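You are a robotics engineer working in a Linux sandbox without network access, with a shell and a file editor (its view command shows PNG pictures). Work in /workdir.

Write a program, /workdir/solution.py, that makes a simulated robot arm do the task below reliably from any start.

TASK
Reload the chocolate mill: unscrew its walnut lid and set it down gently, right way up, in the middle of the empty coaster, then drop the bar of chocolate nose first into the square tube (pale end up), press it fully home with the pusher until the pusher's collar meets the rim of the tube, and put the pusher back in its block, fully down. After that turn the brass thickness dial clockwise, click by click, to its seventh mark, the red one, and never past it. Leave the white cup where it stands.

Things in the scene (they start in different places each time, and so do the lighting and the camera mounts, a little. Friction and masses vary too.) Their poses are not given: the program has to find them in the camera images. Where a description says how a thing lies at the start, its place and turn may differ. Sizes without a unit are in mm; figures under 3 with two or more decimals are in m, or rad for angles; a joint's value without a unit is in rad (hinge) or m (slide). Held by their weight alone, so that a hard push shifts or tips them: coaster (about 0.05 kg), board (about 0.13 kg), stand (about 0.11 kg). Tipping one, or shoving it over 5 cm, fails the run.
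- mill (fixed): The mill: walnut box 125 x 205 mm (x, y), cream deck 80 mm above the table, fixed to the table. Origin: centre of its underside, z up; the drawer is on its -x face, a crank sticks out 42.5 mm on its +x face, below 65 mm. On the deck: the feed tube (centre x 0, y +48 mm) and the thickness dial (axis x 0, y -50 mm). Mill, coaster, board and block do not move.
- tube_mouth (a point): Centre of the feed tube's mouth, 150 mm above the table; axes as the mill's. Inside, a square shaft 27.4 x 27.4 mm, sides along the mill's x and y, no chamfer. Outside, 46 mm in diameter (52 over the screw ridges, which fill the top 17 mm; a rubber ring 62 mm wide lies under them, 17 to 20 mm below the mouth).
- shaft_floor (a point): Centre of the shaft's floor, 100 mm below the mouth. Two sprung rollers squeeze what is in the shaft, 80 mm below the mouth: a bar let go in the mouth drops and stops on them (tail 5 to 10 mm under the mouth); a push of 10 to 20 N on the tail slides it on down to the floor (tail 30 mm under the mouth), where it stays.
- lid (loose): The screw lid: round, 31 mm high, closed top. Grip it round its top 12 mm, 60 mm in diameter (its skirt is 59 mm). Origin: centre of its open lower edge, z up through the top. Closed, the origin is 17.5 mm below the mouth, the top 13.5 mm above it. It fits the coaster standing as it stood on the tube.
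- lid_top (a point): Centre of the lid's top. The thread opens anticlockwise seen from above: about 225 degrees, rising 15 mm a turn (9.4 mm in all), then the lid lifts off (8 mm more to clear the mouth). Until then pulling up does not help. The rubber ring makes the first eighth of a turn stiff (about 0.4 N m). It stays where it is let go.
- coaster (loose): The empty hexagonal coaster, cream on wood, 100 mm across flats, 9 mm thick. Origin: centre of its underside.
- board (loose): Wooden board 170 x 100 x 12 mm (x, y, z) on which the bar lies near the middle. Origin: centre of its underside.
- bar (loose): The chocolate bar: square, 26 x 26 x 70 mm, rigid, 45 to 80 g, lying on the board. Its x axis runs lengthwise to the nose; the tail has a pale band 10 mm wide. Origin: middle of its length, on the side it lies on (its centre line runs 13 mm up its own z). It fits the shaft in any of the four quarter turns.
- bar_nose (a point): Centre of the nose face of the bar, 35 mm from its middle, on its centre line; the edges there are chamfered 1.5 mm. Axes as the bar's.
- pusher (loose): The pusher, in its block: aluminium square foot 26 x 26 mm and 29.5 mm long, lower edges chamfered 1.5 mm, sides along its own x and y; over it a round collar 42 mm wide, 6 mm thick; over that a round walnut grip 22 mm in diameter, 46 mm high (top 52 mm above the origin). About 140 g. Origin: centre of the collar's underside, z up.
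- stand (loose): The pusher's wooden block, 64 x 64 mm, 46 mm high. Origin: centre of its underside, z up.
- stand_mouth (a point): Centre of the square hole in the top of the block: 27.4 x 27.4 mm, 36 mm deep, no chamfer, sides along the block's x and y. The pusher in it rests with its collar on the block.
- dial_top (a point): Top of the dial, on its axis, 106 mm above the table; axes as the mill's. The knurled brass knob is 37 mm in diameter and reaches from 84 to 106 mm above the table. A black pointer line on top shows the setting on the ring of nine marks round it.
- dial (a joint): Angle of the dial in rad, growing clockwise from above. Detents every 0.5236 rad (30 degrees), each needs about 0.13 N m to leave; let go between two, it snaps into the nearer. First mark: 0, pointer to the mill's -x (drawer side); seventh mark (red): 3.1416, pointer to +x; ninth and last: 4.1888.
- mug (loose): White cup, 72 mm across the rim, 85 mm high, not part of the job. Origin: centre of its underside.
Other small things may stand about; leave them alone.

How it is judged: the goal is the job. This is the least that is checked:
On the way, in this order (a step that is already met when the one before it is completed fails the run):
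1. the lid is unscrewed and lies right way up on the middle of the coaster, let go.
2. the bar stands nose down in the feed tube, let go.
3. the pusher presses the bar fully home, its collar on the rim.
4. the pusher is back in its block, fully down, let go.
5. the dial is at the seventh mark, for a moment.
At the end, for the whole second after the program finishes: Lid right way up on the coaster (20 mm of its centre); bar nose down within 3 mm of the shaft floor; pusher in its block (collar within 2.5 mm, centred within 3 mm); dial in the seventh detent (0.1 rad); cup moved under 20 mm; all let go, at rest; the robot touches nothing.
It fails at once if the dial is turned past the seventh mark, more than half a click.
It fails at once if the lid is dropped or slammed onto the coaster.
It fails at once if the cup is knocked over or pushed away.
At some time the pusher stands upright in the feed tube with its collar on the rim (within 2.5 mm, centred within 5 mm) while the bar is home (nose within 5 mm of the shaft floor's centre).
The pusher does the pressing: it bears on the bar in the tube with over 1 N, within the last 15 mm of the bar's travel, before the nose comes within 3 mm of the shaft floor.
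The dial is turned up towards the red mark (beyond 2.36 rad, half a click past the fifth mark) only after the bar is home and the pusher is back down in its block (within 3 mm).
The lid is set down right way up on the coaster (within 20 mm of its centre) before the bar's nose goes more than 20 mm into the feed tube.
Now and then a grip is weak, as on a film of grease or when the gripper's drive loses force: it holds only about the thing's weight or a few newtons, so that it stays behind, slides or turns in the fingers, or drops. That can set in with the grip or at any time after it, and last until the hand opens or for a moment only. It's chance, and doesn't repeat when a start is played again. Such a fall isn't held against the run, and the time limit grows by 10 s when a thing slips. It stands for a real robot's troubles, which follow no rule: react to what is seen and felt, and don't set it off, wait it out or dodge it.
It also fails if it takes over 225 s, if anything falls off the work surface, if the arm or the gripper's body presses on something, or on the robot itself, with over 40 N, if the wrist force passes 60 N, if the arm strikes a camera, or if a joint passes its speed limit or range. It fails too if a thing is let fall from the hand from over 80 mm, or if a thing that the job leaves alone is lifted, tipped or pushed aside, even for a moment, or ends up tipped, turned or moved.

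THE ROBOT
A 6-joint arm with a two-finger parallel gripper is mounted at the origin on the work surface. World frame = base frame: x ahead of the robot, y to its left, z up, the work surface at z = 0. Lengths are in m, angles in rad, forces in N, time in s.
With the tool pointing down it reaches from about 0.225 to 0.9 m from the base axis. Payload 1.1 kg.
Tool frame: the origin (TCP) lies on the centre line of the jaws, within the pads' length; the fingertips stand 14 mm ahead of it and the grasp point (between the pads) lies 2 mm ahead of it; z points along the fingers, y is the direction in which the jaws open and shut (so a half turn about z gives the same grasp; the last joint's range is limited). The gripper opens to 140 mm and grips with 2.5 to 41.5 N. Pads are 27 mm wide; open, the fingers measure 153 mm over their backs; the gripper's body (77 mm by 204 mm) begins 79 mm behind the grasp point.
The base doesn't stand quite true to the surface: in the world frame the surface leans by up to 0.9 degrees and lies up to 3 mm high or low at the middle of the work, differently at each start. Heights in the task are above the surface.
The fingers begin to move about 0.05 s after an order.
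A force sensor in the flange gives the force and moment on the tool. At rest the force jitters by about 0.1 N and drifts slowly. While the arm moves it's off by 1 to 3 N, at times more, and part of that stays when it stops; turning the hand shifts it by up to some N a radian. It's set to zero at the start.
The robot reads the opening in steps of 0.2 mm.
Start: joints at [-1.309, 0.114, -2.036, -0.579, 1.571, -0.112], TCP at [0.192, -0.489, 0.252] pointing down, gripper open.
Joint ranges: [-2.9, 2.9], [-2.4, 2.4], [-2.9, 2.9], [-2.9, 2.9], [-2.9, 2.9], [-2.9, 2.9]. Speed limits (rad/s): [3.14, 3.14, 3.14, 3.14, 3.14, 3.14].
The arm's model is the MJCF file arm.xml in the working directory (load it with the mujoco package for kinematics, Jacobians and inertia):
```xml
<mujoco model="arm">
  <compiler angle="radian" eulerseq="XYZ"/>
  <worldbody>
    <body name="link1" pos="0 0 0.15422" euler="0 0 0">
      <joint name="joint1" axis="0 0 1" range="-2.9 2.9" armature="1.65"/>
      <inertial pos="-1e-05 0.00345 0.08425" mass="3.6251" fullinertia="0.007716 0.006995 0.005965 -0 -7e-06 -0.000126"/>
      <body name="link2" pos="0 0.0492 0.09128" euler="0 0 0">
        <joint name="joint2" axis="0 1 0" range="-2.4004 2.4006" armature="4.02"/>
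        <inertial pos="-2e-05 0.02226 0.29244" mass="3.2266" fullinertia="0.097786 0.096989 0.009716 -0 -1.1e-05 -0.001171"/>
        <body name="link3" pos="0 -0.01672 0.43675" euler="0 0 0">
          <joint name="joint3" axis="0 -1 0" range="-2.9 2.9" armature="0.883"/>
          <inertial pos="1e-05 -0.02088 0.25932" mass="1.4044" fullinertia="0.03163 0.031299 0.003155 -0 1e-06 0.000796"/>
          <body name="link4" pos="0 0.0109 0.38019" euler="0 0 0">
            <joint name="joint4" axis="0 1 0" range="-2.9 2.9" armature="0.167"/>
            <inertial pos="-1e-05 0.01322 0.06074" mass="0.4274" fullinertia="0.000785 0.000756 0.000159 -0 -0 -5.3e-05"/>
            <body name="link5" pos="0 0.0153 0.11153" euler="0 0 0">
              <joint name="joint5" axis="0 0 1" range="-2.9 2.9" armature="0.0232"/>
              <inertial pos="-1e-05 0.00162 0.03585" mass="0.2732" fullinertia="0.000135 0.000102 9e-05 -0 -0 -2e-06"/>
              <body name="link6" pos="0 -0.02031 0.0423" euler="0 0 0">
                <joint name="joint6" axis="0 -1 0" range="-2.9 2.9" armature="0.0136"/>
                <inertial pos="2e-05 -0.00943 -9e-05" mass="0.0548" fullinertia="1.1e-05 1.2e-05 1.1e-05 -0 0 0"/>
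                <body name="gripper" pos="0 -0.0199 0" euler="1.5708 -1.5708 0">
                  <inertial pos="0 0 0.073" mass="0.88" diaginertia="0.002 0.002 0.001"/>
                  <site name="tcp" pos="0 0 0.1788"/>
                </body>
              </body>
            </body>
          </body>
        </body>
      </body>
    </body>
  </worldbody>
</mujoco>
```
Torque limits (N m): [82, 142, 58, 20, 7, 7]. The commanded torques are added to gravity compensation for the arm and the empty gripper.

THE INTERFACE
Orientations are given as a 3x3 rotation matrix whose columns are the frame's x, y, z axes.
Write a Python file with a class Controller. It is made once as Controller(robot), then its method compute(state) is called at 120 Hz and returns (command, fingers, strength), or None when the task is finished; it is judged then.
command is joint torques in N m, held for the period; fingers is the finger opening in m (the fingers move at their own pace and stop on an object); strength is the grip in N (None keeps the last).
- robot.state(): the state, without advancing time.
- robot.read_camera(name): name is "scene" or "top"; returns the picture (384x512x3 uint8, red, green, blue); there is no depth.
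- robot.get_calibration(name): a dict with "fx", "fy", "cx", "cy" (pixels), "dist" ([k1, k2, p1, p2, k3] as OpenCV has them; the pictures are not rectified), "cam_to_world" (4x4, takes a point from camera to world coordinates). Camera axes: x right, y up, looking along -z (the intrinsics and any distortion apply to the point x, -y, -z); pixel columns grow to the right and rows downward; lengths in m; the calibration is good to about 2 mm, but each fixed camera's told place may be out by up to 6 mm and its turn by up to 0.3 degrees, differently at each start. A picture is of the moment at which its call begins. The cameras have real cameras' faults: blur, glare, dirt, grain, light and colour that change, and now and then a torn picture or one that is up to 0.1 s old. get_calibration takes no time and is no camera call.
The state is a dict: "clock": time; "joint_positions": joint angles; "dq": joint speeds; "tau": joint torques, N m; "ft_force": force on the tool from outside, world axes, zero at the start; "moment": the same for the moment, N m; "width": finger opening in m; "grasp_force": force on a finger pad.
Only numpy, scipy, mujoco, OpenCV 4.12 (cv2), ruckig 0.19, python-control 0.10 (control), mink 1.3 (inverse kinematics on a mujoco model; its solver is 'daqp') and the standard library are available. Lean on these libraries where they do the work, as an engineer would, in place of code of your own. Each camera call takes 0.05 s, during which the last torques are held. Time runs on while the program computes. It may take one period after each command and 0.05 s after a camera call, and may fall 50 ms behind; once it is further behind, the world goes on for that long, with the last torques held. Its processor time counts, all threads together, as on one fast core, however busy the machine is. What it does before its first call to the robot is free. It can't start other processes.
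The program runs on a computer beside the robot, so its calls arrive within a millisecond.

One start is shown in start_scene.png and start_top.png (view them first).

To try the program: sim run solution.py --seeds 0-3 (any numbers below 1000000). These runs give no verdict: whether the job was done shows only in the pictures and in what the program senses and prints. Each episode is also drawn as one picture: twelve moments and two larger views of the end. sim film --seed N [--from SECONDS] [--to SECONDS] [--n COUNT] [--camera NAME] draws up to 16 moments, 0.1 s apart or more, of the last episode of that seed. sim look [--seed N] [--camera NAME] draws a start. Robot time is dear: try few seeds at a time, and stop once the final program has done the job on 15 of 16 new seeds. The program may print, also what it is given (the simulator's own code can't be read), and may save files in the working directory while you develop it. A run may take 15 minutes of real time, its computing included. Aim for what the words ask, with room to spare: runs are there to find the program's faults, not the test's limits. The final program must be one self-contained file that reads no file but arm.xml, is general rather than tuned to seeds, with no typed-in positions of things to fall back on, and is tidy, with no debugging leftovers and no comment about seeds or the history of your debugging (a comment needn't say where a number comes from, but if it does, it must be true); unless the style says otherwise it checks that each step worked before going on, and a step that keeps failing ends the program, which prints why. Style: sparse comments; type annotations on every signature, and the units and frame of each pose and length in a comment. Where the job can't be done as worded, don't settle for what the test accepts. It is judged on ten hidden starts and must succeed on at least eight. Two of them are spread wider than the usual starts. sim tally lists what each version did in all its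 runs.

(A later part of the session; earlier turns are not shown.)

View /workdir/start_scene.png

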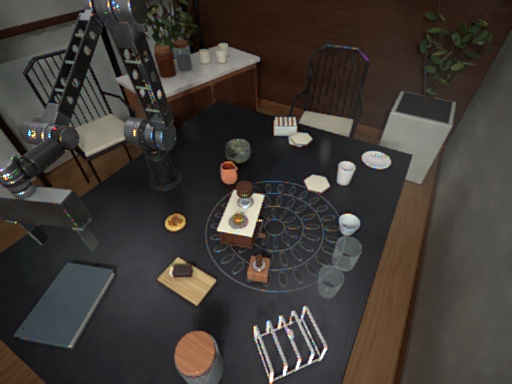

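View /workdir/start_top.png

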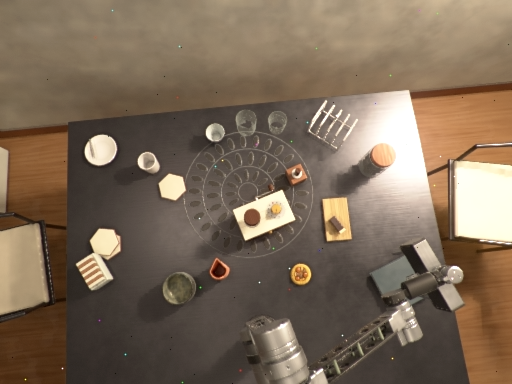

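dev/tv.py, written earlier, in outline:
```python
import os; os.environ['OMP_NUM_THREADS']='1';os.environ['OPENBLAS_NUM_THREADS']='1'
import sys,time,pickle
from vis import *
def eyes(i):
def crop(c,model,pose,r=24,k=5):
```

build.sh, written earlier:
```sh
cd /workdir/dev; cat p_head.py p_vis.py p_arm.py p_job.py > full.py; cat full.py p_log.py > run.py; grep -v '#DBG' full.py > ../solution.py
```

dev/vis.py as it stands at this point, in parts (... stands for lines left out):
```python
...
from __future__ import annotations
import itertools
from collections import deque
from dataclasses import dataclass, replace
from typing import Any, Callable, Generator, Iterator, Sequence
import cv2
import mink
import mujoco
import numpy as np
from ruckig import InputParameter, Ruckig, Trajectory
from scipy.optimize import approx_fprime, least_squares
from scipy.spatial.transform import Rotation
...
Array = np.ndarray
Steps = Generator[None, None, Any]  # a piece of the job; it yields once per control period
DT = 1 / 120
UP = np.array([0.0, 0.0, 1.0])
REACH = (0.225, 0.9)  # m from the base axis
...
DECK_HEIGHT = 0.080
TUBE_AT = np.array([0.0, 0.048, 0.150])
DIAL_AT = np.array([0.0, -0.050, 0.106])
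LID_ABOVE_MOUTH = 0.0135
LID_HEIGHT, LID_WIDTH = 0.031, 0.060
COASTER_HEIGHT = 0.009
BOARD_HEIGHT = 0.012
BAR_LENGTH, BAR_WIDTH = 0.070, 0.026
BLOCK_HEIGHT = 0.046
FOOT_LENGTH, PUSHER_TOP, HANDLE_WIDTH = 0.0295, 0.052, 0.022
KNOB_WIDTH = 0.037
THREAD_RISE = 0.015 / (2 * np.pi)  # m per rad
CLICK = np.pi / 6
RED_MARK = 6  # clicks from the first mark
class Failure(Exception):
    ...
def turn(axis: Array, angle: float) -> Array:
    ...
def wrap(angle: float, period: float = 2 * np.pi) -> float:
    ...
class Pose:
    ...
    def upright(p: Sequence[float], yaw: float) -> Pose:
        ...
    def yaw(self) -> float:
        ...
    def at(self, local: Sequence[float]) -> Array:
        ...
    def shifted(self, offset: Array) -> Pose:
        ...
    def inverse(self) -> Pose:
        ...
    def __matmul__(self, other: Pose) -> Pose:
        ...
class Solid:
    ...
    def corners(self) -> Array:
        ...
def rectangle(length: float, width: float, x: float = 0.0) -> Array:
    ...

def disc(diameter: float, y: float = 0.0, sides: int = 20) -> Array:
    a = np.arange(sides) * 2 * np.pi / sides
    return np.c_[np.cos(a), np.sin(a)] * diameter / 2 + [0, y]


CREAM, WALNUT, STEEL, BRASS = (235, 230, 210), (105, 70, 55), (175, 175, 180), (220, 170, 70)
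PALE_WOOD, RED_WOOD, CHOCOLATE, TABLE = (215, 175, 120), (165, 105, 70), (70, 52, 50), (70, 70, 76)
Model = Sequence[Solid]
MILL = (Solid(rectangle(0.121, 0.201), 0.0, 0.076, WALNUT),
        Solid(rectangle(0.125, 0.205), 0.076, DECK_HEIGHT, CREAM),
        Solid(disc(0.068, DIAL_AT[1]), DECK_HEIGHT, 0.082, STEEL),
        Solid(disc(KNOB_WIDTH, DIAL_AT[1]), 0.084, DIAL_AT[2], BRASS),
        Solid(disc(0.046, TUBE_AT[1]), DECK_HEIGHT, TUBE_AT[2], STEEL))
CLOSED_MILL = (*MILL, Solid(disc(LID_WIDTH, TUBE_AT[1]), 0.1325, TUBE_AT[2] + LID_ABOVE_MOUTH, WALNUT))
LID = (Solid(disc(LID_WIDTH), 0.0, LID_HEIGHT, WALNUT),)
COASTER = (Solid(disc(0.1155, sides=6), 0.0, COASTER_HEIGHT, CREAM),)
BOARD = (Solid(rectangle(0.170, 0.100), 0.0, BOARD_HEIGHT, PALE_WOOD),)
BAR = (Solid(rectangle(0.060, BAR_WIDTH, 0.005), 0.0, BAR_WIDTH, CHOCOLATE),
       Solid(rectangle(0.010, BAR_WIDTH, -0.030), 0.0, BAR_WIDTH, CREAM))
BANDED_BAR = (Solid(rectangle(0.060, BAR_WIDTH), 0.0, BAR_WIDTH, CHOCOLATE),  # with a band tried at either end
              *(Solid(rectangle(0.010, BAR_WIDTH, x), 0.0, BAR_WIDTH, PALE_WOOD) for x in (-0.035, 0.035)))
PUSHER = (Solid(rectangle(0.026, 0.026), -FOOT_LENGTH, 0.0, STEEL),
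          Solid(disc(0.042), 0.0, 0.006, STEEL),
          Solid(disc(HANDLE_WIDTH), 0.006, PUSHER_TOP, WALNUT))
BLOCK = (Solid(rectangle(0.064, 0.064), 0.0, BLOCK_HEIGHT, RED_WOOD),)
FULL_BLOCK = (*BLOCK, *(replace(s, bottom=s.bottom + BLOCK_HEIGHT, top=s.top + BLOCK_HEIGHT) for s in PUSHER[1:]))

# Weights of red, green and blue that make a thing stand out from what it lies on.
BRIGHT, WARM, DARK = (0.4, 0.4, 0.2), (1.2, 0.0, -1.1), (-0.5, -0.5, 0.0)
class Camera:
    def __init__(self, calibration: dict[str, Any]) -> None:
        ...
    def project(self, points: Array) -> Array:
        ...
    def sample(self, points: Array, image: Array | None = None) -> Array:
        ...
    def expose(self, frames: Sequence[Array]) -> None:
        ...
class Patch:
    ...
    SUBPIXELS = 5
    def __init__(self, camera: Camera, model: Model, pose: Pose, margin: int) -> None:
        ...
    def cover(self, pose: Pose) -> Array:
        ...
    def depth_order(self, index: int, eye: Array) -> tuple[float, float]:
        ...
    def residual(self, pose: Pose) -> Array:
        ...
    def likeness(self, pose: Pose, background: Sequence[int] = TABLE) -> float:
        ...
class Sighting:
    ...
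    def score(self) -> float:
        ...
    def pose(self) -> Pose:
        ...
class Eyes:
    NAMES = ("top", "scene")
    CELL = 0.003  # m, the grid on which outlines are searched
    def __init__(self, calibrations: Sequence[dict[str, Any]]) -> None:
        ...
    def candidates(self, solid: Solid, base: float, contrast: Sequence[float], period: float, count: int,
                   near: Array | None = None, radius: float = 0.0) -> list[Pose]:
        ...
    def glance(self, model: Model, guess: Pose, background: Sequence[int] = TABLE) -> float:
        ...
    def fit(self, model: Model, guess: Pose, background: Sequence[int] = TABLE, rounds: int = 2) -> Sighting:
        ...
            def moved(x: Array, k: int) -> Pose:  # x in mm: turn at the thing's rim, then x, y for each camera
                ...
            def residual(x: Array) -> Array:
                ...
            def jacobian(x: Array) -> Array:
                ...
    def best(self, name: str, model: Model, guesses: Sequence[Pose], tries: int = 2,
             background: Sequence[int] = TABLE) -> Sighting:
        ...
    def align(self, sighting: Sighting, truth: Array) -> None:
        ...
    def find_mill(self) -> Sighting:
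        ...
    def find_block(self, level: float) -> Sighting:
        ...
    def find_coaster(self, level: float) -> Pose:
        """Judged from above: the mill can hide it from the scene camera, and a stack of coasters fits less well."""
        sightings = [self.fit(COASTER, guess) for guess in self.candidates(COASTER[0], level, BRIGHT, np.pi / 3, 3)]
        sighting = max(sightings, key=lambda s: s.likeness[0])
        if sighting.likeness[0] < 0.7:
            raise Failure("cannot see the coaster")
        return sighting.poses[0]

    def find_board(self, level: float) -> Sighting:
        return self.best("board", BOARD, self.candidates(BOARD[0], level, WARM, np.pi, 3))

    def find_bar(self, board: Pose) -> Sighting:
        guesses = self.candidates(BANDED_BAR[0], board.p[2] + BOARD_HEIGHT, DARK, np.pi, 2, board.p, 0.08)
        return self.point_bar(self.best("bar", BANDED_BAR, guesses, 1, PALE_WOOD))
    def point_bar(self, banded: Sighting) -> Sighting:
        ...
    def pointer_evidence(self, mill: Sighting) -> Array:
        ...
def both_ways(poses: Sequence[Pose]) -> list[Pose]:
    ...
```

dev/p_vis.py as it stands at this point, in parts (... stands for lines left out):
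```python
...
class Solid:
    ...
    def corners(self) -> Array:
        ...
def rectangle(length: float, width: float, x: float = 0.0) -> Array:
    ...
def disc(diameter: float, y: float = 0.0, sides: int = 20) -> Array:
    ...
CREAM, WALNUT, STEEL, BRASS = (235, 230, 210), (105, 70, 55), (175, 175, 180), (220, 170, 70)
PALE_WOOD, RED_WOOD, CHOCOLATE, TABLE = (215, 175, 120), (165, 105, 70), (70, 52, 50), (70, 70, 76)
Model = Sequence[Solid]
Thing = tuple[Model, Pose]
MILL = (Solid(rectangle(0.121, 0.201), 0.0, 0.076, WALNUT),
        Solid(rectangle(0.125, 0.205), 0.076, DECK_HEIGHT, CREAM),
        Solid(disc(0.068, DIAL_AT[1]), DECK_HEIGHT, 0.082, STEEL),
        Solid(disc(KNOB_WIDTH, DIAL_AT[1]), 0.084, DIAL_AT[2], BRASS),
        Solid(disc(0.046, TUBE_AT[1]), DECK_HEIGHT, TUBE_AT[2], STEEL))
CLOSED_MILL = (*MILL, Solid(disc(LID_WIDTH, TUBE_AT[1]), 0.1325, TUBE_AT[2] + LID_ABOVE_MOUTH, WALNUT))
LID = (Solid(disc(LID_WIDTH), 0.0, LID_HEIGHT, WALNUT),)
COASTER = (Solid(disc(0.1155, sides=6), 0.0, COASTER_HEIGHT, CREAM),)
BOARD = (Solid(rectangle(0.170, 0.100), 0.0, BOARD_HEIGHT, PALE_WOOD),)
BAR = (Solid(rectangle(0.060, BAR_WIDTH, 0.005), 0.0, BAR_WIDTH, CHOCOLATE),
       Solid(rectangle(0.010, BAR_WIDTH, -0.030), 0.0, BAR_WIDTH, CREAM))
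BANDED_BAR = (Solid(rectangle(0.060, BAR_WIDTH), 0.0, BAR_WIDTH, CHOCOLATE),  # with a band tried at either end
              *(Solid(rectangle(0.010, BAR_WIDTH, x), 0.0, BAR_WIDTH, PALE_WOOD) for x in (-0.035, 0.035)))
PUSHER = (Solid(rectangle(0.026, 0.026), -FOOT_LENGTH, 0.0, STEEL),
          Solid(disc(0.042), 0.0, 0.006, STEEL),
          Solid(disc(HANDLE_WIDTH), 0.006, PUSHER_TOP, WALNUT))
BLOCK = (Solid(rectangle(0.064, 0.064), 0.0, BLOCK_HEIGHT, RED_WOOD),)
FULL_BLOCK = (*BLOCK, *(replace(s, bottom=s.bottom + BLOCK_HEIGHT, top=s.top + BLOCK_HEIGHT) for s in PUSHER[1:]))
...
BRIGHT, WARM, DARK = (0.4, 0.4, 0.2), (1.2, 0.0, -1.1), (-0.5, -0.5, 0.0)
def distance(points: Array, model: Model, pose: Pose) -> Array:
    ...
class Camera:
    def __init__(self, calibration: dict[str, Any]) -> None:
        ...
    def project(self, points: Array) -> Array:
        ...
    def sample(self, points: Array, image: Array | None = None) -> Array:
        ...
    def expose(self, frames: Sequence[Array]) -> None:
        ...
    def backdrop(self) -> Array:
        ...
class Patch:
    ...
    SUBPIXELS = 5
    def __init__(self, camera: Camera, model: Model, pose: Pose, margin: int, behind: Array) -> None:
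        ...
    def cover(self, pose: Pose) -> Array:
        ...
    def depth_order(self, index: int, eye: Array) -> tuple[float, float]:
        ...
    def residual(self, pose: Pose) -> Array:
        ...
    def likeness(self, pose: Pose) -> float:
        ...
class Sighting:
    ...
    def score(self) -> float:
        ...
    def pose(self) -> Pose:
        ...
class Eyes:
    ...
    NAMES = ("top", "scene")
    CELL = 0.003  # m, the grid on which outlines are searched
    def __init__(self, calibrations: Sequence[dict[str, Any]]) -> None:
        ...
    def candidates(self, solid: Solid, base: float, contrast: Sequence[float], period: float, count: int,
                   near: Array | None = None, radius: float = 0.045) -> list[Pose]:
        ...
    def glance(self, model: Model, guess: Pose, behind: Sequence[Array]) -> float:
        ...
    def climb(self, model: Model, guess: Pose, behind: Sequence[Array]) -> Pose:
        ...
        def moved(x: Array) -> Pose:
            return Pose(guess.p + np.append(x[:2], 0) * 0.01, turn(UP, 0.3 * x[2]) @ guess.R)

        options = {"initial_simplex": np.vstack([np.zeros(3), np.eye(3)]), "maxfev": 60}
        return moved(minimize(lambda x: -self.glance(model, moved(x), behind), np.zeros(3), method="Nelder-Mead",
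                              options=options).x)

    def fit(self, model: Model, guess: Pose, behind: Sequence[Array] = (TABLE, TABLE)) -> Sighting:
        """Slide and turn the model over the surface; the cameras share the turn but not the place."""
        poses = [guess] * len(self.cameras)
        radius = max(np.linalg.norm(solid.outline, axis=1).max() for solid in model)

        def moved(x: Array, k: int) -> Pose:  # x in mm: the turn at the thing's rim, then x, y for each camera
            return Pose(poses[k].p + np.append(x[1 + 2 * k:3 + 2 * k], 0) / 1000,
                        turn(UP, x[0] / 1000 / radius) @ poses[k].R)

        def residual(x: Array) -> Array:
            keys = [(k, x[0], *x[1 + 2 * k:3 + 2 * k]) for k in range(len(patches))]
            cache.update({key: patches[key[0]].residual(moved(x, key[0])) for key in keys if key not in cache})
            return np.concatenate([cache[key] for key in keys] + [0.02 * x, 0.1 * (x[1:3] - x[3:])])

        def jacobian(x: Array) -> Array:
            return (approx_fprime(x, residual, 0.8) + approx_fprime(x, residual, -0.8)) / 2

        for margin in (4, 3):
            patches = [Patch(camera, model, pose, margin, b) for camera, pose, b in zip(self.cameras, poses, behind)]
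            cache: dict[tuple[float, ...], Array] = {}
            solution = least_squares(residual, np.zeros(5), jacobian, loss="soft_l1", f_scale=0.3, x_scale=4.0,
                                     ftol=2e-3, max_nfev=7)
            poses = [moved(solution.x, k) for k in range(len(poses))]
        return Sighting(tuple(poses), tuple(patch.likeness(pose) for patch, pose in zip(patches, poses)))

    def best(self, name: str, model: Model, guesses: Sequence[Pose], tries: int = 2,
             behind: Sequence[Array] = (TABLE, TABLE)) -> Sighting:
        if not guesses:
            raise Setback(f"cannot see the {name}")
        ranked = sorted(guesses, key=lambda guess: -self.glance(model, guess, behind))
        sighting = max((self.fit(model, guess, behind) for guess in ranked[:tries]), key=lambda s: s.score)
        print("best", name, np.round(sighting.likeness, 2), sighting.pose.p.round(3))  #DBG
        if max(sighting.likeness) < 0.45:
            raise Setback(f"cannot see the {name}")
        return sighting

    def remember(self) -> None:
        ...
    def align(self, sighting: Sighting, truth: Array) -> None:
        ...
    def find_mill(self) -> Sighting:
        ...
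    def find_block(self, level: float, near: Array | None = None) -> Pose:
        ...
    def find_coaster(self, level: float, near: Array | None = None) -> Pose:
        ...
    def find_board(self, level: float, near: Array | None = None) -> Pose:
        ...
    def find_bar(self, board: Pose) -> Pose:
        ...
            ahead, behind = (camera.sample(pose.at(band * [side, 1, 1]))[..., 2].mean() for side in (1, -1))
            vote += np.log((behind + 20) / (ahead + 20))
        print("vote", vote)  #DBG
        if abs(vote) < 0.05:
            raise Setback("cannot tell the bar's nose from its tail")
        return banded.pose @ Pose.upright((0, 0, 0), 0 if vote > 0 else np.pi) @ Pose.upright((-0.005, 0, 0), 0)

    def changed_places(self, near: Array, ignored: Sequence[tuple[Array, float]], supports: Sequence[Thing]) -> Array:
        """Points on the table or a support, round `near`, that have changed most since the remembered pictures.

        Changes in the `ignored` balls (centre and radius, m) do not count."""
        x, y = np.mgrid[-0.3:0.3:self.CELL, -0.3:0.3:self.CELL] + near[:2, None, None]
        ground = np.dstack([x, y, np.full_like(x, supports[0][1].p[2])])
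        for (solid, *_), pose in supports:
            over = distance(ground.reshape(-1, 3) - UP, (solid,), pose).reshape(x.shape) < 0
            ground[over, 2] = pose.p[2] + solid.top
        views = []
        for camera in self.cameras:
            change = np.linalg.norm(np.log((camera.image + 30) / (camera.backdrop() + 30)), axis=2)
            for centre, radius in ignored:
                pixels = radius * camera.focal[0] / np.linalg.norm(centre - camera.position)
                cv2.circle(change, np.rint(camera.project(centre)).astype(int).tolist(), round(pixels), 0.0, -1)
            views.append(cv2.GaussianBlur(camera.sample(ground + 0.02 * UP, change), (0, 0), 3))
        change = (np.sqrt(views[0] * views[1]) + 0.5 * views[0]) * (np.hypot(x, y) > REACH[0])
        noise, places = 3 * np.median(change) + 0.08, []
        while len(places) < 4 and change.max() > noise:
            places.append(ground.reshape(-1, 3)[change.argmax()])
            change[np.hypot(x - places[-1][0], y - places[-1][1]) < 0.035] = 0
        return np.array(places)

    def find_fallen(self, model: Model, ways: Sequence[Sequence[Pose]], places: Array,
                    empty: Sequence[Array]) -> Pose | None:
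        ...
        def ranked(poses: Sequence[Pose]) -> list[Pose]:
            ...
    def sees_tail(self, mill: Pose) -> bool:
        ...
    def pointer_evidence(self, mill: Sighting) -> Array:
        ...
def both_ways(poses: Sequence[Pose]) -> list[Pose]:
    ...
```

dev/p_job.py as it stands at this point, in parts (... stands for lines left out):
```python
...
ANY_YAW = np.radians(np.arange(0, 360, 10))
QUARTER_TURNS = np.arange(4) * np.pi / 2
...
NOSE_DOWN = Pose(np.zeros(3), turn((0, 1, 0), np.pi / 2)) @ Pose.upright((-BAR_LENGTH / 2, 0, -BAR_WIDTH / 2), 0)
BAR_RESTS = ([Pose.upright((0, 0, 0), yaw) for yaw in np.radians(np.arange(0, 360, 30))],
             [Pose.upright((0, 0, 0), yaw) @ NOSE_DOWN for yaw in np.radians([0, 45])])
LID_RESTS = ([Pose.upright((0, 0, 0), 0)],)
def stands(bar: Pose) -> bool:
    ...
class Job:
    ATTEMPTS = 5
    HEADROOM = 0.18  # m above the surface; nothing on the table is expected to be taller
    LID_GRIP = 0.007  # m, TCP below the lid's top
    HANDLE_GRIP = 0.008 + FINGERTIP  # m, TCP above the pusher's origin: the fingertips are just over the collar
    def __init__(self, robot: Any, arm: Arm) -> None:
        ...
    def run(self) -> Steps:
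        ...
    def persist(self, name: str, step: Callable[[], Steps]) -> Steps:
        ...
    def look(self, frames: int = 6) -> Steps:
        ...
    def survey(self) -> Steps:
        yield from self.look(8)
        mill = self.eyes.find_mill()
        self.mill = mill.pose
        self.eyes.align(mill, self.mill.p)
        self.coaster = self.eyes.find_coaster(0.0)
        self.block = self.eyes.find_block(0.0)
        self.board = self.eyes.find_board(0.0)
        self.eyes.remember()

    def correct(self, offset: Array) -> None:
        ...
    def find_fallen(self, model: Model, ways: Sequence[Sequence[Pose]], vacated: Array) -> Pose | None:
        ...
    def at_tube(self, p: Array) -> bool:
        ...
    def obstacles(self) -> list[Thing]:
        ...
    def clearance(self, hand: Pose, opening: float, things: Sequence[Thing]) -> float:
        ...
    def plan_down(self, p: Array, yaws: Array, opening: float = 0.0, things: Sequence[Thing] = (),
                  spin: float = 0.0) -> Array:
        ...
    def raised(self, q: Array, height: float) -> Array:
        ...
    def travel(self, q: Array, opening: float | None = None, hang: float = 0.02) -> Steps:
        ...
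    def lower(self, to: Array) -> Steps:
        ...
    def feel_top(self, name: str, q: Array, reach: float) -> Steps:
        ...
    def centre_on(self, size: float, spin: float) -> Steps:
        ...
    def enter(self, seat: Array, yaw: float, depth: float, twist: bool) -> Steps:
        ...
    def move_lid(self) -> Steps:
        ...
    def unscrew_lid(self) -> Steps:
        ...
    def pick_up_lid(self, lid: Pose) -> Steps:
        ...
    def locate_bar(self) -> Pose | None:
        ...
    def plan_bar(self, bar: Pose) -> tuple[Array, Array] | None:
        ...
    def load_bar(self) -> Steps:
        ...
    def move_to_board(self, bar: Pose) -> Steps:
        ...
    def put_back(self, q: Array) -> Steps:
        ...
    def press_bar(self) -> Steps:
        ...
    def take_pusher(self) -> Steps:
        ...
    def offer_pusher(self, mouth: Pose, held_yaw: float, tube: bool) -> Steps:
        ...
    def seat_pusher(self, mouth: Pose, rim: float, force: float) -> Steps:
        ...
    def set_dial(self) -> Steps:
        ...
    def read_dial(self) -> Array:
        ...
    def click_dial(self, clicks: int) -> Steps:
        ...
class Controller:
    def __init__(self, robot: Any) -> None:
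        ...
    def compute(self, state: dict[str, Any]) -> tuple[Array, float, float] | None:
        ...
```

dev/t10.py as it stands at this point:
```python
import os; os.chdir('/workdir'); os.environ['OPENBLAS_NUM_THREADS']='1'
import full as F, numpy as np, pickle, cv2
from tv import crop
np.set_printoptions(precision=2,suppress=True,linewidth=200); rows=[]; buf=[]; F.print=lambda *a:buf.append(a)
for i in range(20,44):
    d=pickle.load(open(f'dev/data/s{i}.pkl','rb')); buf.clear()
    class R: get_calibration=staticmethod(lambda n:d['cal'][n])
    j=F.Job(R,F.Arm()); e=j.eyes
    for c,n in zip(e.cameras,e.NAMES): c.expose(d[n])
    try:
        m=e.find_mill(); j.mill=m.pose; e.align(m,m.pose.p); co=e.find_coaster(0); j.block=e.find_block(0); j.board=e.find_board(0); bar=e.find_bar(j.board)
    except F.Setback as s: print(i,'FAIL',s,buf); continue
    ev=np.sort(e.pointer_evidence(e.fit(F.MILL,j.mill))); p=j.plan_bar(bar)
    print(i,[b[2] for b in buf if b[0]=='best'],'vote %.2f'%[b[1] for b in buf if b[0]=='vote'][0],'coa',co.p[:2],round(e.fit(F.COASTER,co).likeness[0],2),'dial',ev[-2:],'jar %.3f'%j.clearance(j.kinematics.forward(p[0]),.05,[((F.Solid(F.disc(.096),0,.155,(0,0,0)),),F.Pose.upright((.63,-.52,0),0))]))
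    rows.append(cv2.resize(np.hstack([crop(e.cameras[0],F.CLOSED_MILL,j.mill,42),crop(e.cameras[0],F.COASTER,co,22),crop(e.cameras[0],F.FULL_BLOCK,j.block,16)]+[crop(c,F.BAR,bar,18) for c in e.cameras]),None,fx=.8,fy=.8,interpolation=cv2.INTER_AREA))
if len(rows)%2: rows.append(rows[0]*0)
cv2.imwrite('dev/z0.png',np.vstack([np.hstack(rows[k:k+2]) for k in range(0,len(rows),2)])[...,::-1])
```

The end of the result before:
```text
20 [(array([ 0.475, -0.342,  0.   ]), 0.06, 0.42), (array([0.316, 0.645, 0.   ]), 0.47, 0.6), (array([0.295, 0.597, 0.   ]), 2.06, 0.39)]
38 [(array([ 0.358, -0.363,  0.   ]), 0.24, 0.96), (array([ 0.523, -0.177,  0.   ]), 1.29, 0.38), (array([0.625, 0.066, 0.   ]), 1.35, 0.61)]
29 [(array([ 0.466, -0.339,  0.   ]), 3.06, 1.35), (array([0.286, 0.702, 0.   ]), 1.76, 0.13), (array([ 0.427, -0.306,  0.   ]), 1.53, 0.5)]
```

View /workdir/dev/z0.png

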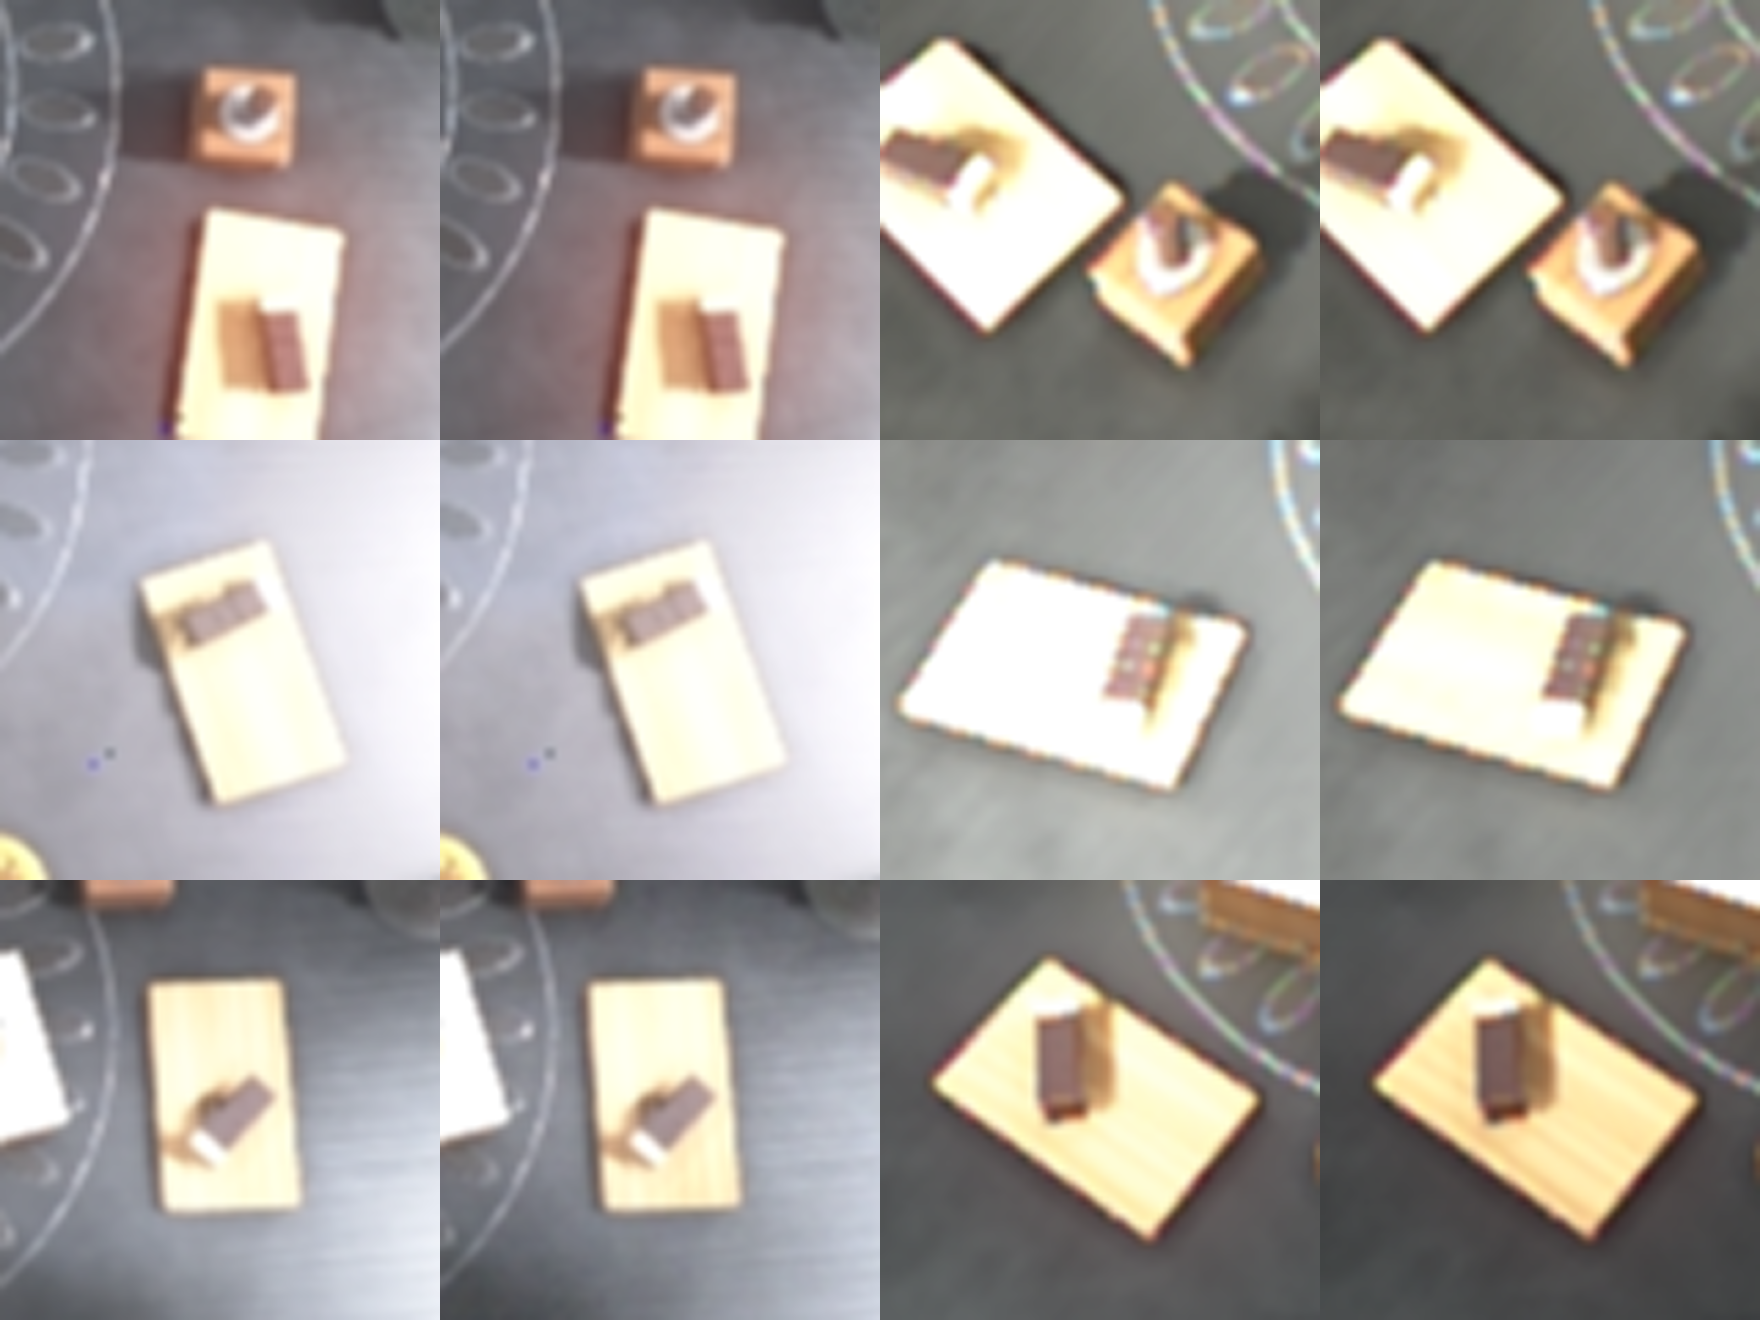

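```bash
cd /workdir/dev; cp full.py old_full.py; python3 - <<'E'
s=open('p_vis.py').read()
a=s.index('    def find_board('); b=s.index('    def changed_places')
s=s[:a]+'''    def find_board(self, level: float, near: Array | None = None, apart: Sequence[Thing] = ()) -> Pose:
        """Overexposure takes the board's colour away, so it is sought by brightness too, `apart` from other things."""
        guesses = [guess for contrast in (WARM, BRIGHT)
                   for guess in self.candidates(BOARD[0], level, contrast, np.pi, 4, near)
                   if all(distance(guess.p[None] - UP, *thing)[0] > 0.03 for thing in apart)]
        return self.best("board", BOARD, guesses, 3, least=0.3).pose

    def find_bar(self, board: Pose) -> Pose:
        face = board.at(BOARD[0].corners()[1])
        x, y = np.mgrid[-0.08:0.08:20j, -0.045:0.045:12j]
        bare = []  # the pictures with the board painted over in its own colour
        for camera in self.cameras:
            colour = np.percentile(camera.sample(board.at(np.dstack([x, y, np.full_like(x, BOARD_HEIGHT)]))), 60, (0, 1))
            corners = np.rint(camera.project(face)).astype(np.int32)
            bare.append(cv2.fillConvexPoly(camera.image.copy(), corners, colour.tolist()))
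        guesses = self.candidates(DARK_PART[0], board.p[2] + BOARD_HEIGHT, DARK, np.pi, 4, board.p, 0.08)
        guesses = [guess for guess in guesses if distance(guess.p[None] - UP, BOARD, board)[0] < -0.005]
        dark = self.best("bar", DARK_PART, guesses, 1, bare)
        # The band is at the end of the dark part that has the whiter spot next to it.
        x, y = np.mgrid[0.029:0.043:8j, -0.009:0.009:7j]
        band = np.dstack([x, y, np.full_like(x, BAR_WIDTH)])
        vote = 0.0
        for camera, pose in zip(self.cameras, dark.poses):
            ahead, behind = (np.percentile(camera.sample(pose.at(band * [side, 1, 1]))[..., 2], 75) for side in (1, -1))
            vote += np.log((behind + 20) / (ahead + 20))
            print("v1", np.log((behind + 20) / (ahead + 20)))  #DBG
        print("vote", vote)  #DBG
        if abs(vote) < 0.03:
            raise Setback("cannot tell the bar's nose from its tail")
        return dark.pose @ Pose.upright((0, 0, 0), 0 if vote > 0 else np.pi) @ Pose.upright((-0.005, 0, 0), 0)

'''+s[b:]
a=s.index('BANDED_BAR = '); b=s.index('PUSHER = (Solid')
s=s[:a]+"DARK_PART = (replace(BAR[0], outline=rectangle(0.060, BAR_WIDTH)),)  # the bar less its band, about its own middle\n"+s[b:]
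s=s.replace('''             behind: Sequence[Array] = (TABLE, TABLE)) -> Sighting:
        if not guesses''','''             behind: Sequence[Array] = (TABLE, TABLE), least: float = 0.45) -> Sighting:
        if not guesses''').replace("max(sighting.likeness) < 0.45","max(sighting.likeness) < least")
s=s.replace("PALE_WOOD, RED_WOOD, CHOCOLATE, TABLE = (215, 175, 120)","PALE_WOOD, RED_WOOD, CHOCOLATE, TABLE = (235, 205, 155)")
open('p_vis.py','w').write(s)
s=open('p_job.py').read()
s=s.replace("self.eyes.find_board(0.0)","self.eyes.find_board(0.0, apart=[*self.obstacles, (COASTER, self.coaster)])")
open('p_job.py','w').write(s)
E
sh build.sh; cat > t10.py <<'E'
import os,sys; os.chdir('/workdir'); os.environ['OPENBLAS_NUM_THREADS']='1'
import full as F, old_full as O, numpy as np, pickle, cv2
from tv import crop
from multiprocessing import Pool
np.set_printoptions(precision=2,suppress=True,linewidth=200); buf=[]; F.print=lambda *a:buf.append(a); O.print=lambda *a:0
def one(i):
    d=pickle.load(open(f'dev/data/s{i}.pkl','rb')); buf.clear()
    class R: get_calibration=staticmethod(lambda n:d['cal'][n])
    j=F.Job(R,F.Arm()); e=j.eyes; j.look=lambda n:iter(())
    for c,n in zip(e.cameras,e.NAMES): c.expose(d[n])
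    try: list(j.survey()); bar=e.find_bar(j.board)
    except F.Setback as s: return f'{i} FAIL {s} {buf}',np.zeros((200,400,3),np.uint8)
    o=O.Eyes.__new__(O.Eyes); o.cameras=e.cameras
    try: ob=o.find_bar(j.board); cmp='%s %.0f'%((bar.p-ob.p)[:2]*1e3,np.degrees(F.wrap(bar.yaw-ob.yaw)))
    except O.Setback: cmp=''
    G=lambda k:[b for b in buf if b[0]==k]
    alt=sorted(round(e.glance(F.BOARD,g,(F.TABLE,F.TABLE)),2) for c in (F.WARM,F.BRIGHT) for g in e.candidates(F.BOARD[0],0,c,np.pi,4) if np.linalg.norm(g.p-j.board.p)>.03 and np.linalg.norm(g.p-j.mill.p)>.1)[-1:]
    return f"{i} board {j.board.p[:2]} {G('best')[2][2]} alt {alt} bar {G('best')[3][2]} votes {np.array([b[1] for b in G('v1')])} vs old {cmp}",cv2.putText(np.hstack([crop(c,F.BAR,bar,18) for c in e.cameras]),str(i),(2,14),0,.5,(0,0,255),2)
r=Pool(4).map(one,range(44)); print(*[x[0] for x in r],sep='\n'); rows=[x[1] for x in r]+[r[0][1]*0]
cv2.imwrite('dev/z0.png',np.vstack([np.hstack(rows[k:k+5]) for k in range(0,45,5)])[...,::-1])
E
python3 t10.py
```

View /workdir/dev/z0.png

```text
0 board [ 0.44 -0.19] [0.77 0.73] alt [0.84] bar [0.61 0.78] votes [0.31 0.45] vs old [-0.24  1.37] 1
1 board [ 0.54 -0.36] [0.72 0.72] alt [0.99] bar [0.64 0.84] votes [0.39 0.58] vs old [-0.6  -0.64] -1
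2 board [ 0.46 -0.33] [0.78 0.74] alt [1.01] bar [0.63 0.8 ] votes [0.19 0.47] vs old [1.96 0.23] 0
3 board [ 0.5  -0.33] [0.79 0.72] alt [0.67] bar [0.91 0.91] votes [0.13 0.47] vs old [0.78 0.27] 0
4 board [ 0.36 -0.32] [0.72 0.79] alt [1.01] bar [0.53 0.74] votes [-0.34 -0.76] vs old [0.97 1.48] 2
5 board [ 0.43 -0.34] [0.82 0.78] alt [0.99] bar [0.86 0.73] votes [0.57 0.23] vs old [-1.22  0.53] 1
6 board [ 0.36 -0.26] [0.79 0.75] alt [1.02] bar [0.73 0.88] votes [-0.14 -1.2 ] vs old [ 0.14 -0.12] 0
7 board [ 0.52 -0.24] [0.84 0.82] alt [1.02] bar [0.64 0.79] votes [-0.3  -0.96] vs old [0.88 0.19] -3
8 board [ 0.4  -0.19] [0.85 0.72] alt [0.98] bar [0.76 0.86] votes [-0.15 -0.3 ] vs old [0.43 0.86] -2
9 board [ 0.37 -0.24] [0.77 0.76] alt [0.8] bar [0.73 0.89] votes [-0.04 -0.17] vs old [ 0.57 -0.64] 0
10 board [ 0.57 -0.32] [0.78 0.77] alt [0.97] bar [0.63 0.81] votes [-0.23 -0.28] vs old [ 1.31 -1.06] -1
11 board [ 0.47 -0.33] [0.58 0.82] alt [0.98] bar [0.48 0.51] votes [0.01 0.35] vs old [-0.77  2.47] 2
12 board [ 0.43 -0.39] [0.8  0.73] alt [0.85] bar [0.79 0.43] votes [0.29 0.27] vs old [-1.86  1.42] 0
13 board [ 0.4  -0.21] [0.79 0.81] alt [1.01] bar [0.7  0.85] votes [-0.29 -0.84] vs old [-0.28  0.39] 3
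14 board [ 0.44 -0.17] [0.82 0.76] alt [1.01] bar [0.88 0.9 ] votes [0.4  0.16] vs old [1.61 2.35] -2
15 board [ 0.45 -0.31] [0.78 0.76] alt [0.67] bar [0.67 0.81] votes [-0.18 -0.93] vs old [-0.34  2.11] 1
16 board [ 0.48 -0.3 ] [0.81 0.76] alt [1.07] bar [0.83 0.43] votes [0.37 0.28] vs old [-0.41  2.18] -5
17 board [ 0.53 -0.22] [0.72 0.79] alt [1.02] bar [0.72 0.81] votes [0.23 0.51] vs old [-0.05  1.13] -1
18 board [ 0.45 -0.29] [0.75 0.74] alt [1.11] bar [0.59 0.75] votes [-0.02 -0.6 ] vs old [-0.01  1.01] -4
19 board [ 0.51 -0.32] [0.73 0.79] alt [0.97] bar [0.53 0.84] votes [0.29 0.3 ] vs old [ 2.17 -0.69] -0
20 board [ 0.36 -0.35] [0.64 0.74] alt [0.67] bar [0.7  0.51] votes [-0.05 -0.02] vs old [-1.03  0.26] 0
21 board [ 0.36 -0.33] [0.7  0.79] alt [1.0] bar [0.75 0.48] votes [0.4  0.17] vs old [-2.44  2.15] 2
22 board [ 0.43 -0.25] [0.76 0.81] alt [1.04] bar [0.63 0.83] votes [-0.15 -1.03] vs old [ 0.28 -0.04] -1
23 board [ 0.46 -0.18] [0.75 0.81] alt [1.0] bar [0.69 0.69] votes [0.56 0.51] vs old [-2.28  1.13] 2
24 board [ 0.55 -0.26] [0.72 0.78] alt [0.99] bar [0.73 0.88] votes [0.17 0.47] vs old [-0.93 -0.15] -0
25 board [ 0.42 -0.2 ] [0.82 0.77] alt [1.02] bar [0.88 0.83] votes [-0.53 -0.22] vs old [-1.52 -0.19] 1
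26 board [ 0.34 -0.36] [0.44 0.77] alt [0.95] bar [0.7  0.69] votes [-0.19 -0.31] vs old [0.37 1.43] 1
27 board [ 0.54 -0.37] [0.71 0.77] alt [1.02] bar [0.55 0.87] votes [-0.27 -0.19] vs old [-0.28 -0.41] 3
28 board [ 0.49 -0.25] [0.76 0.74] alt [0.81] bar [0.75 0.76] votes [-0.18 -0.13] vs old [-1.5  -0.56] 2
29 board [ 0.46 -0.34] [0.77 0.78] alt [0.83] bar [0.51 0.59] votes [-0.14 -0.1 ] vs old [-7.14  5.91] -180
30 board [ 0.52 -0.34] [0.69 0.69] alt [0.97] bar [0.56 0.87] votes [0.16 0.18] vs old [-0.1  1.3] -1
31 board [ 0.34 -0.34] [0.81 0.84] alt [1.01] bar [0.83 0.68] votes [0.74 0.42] vs old [-0.96  1.93] -1
32 board [ 0.48 -0.27] [0.75 0.8 ] alt [0.81] bar [0.6  0.78] votes [0.2  0.45] vs old [0.97 0.16] -2
33 board [ 0.47 -0.25] [0.79 0.78] alt [0.99] bar [0.64 0.93] votes [-0.15 -0.19] vs old [1.22 0.12] 2
34 board [ 0.34 -0.39] [0.75 0.72] alt [0.91] bar [0.74 0.88] votes [0.5  0.95] vs old [0.13 1.18] 1
35 board [ 0.43 -0.22] [0.75 0.71] alt [0.88] bar [0.57 0.86] votes [0.18 0.41] vs old [0.71 0.79] 0
36 board [ 0.45 -0.26] [0.75 0.76] alt [0.95] bar [0.71 0.58] votes [-0.31 -0.11] vs old [-2.8   0.49] -0
37 board [ 0.38 -0.37] [0.57 0.71] alt [0.96] bar [0.77 0.65] votes [0.28 0.43] vs old [ 0.82 -0.53] 2
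38 board [ 0.36 -0.36] [0.5 0.7] alt [0.83] bar [0.66 0.67] votes [0.47 0.46] vs old 
39 board [ 0.5  -0.36] [0.56 0.8 ] alt [0.99] bar [0.73 0.87] votes [-0.09 -0.23] vs old [-0.07  1.73] 1
40 board [ 0.38 -0.38] [0.67 0.74] alt [1.02] bar [0.78 0.56] votes [0.58 0.11] vs old [-1.19  1.78] -1
41 board [ 0.47 -0.37] [0.79 0.8 ] alt [0.98] bar [0.76 0.56] votes [0.29 0.26] vs old [-1.77  0.19] 2
42 board [ 0.52 -0.39] [0.6  0.78] alt [1.01] bar [0.67 0.79] votes [-0.27 -0.34] vs old [-0.9  -0.36] 1
43 board [ 0.35 -0.28] [0.7  0.69] alt [1.03] bar [0.78 0.82] votes [-0.06 -0.21] vs old [-0.05  0.89] -1
```

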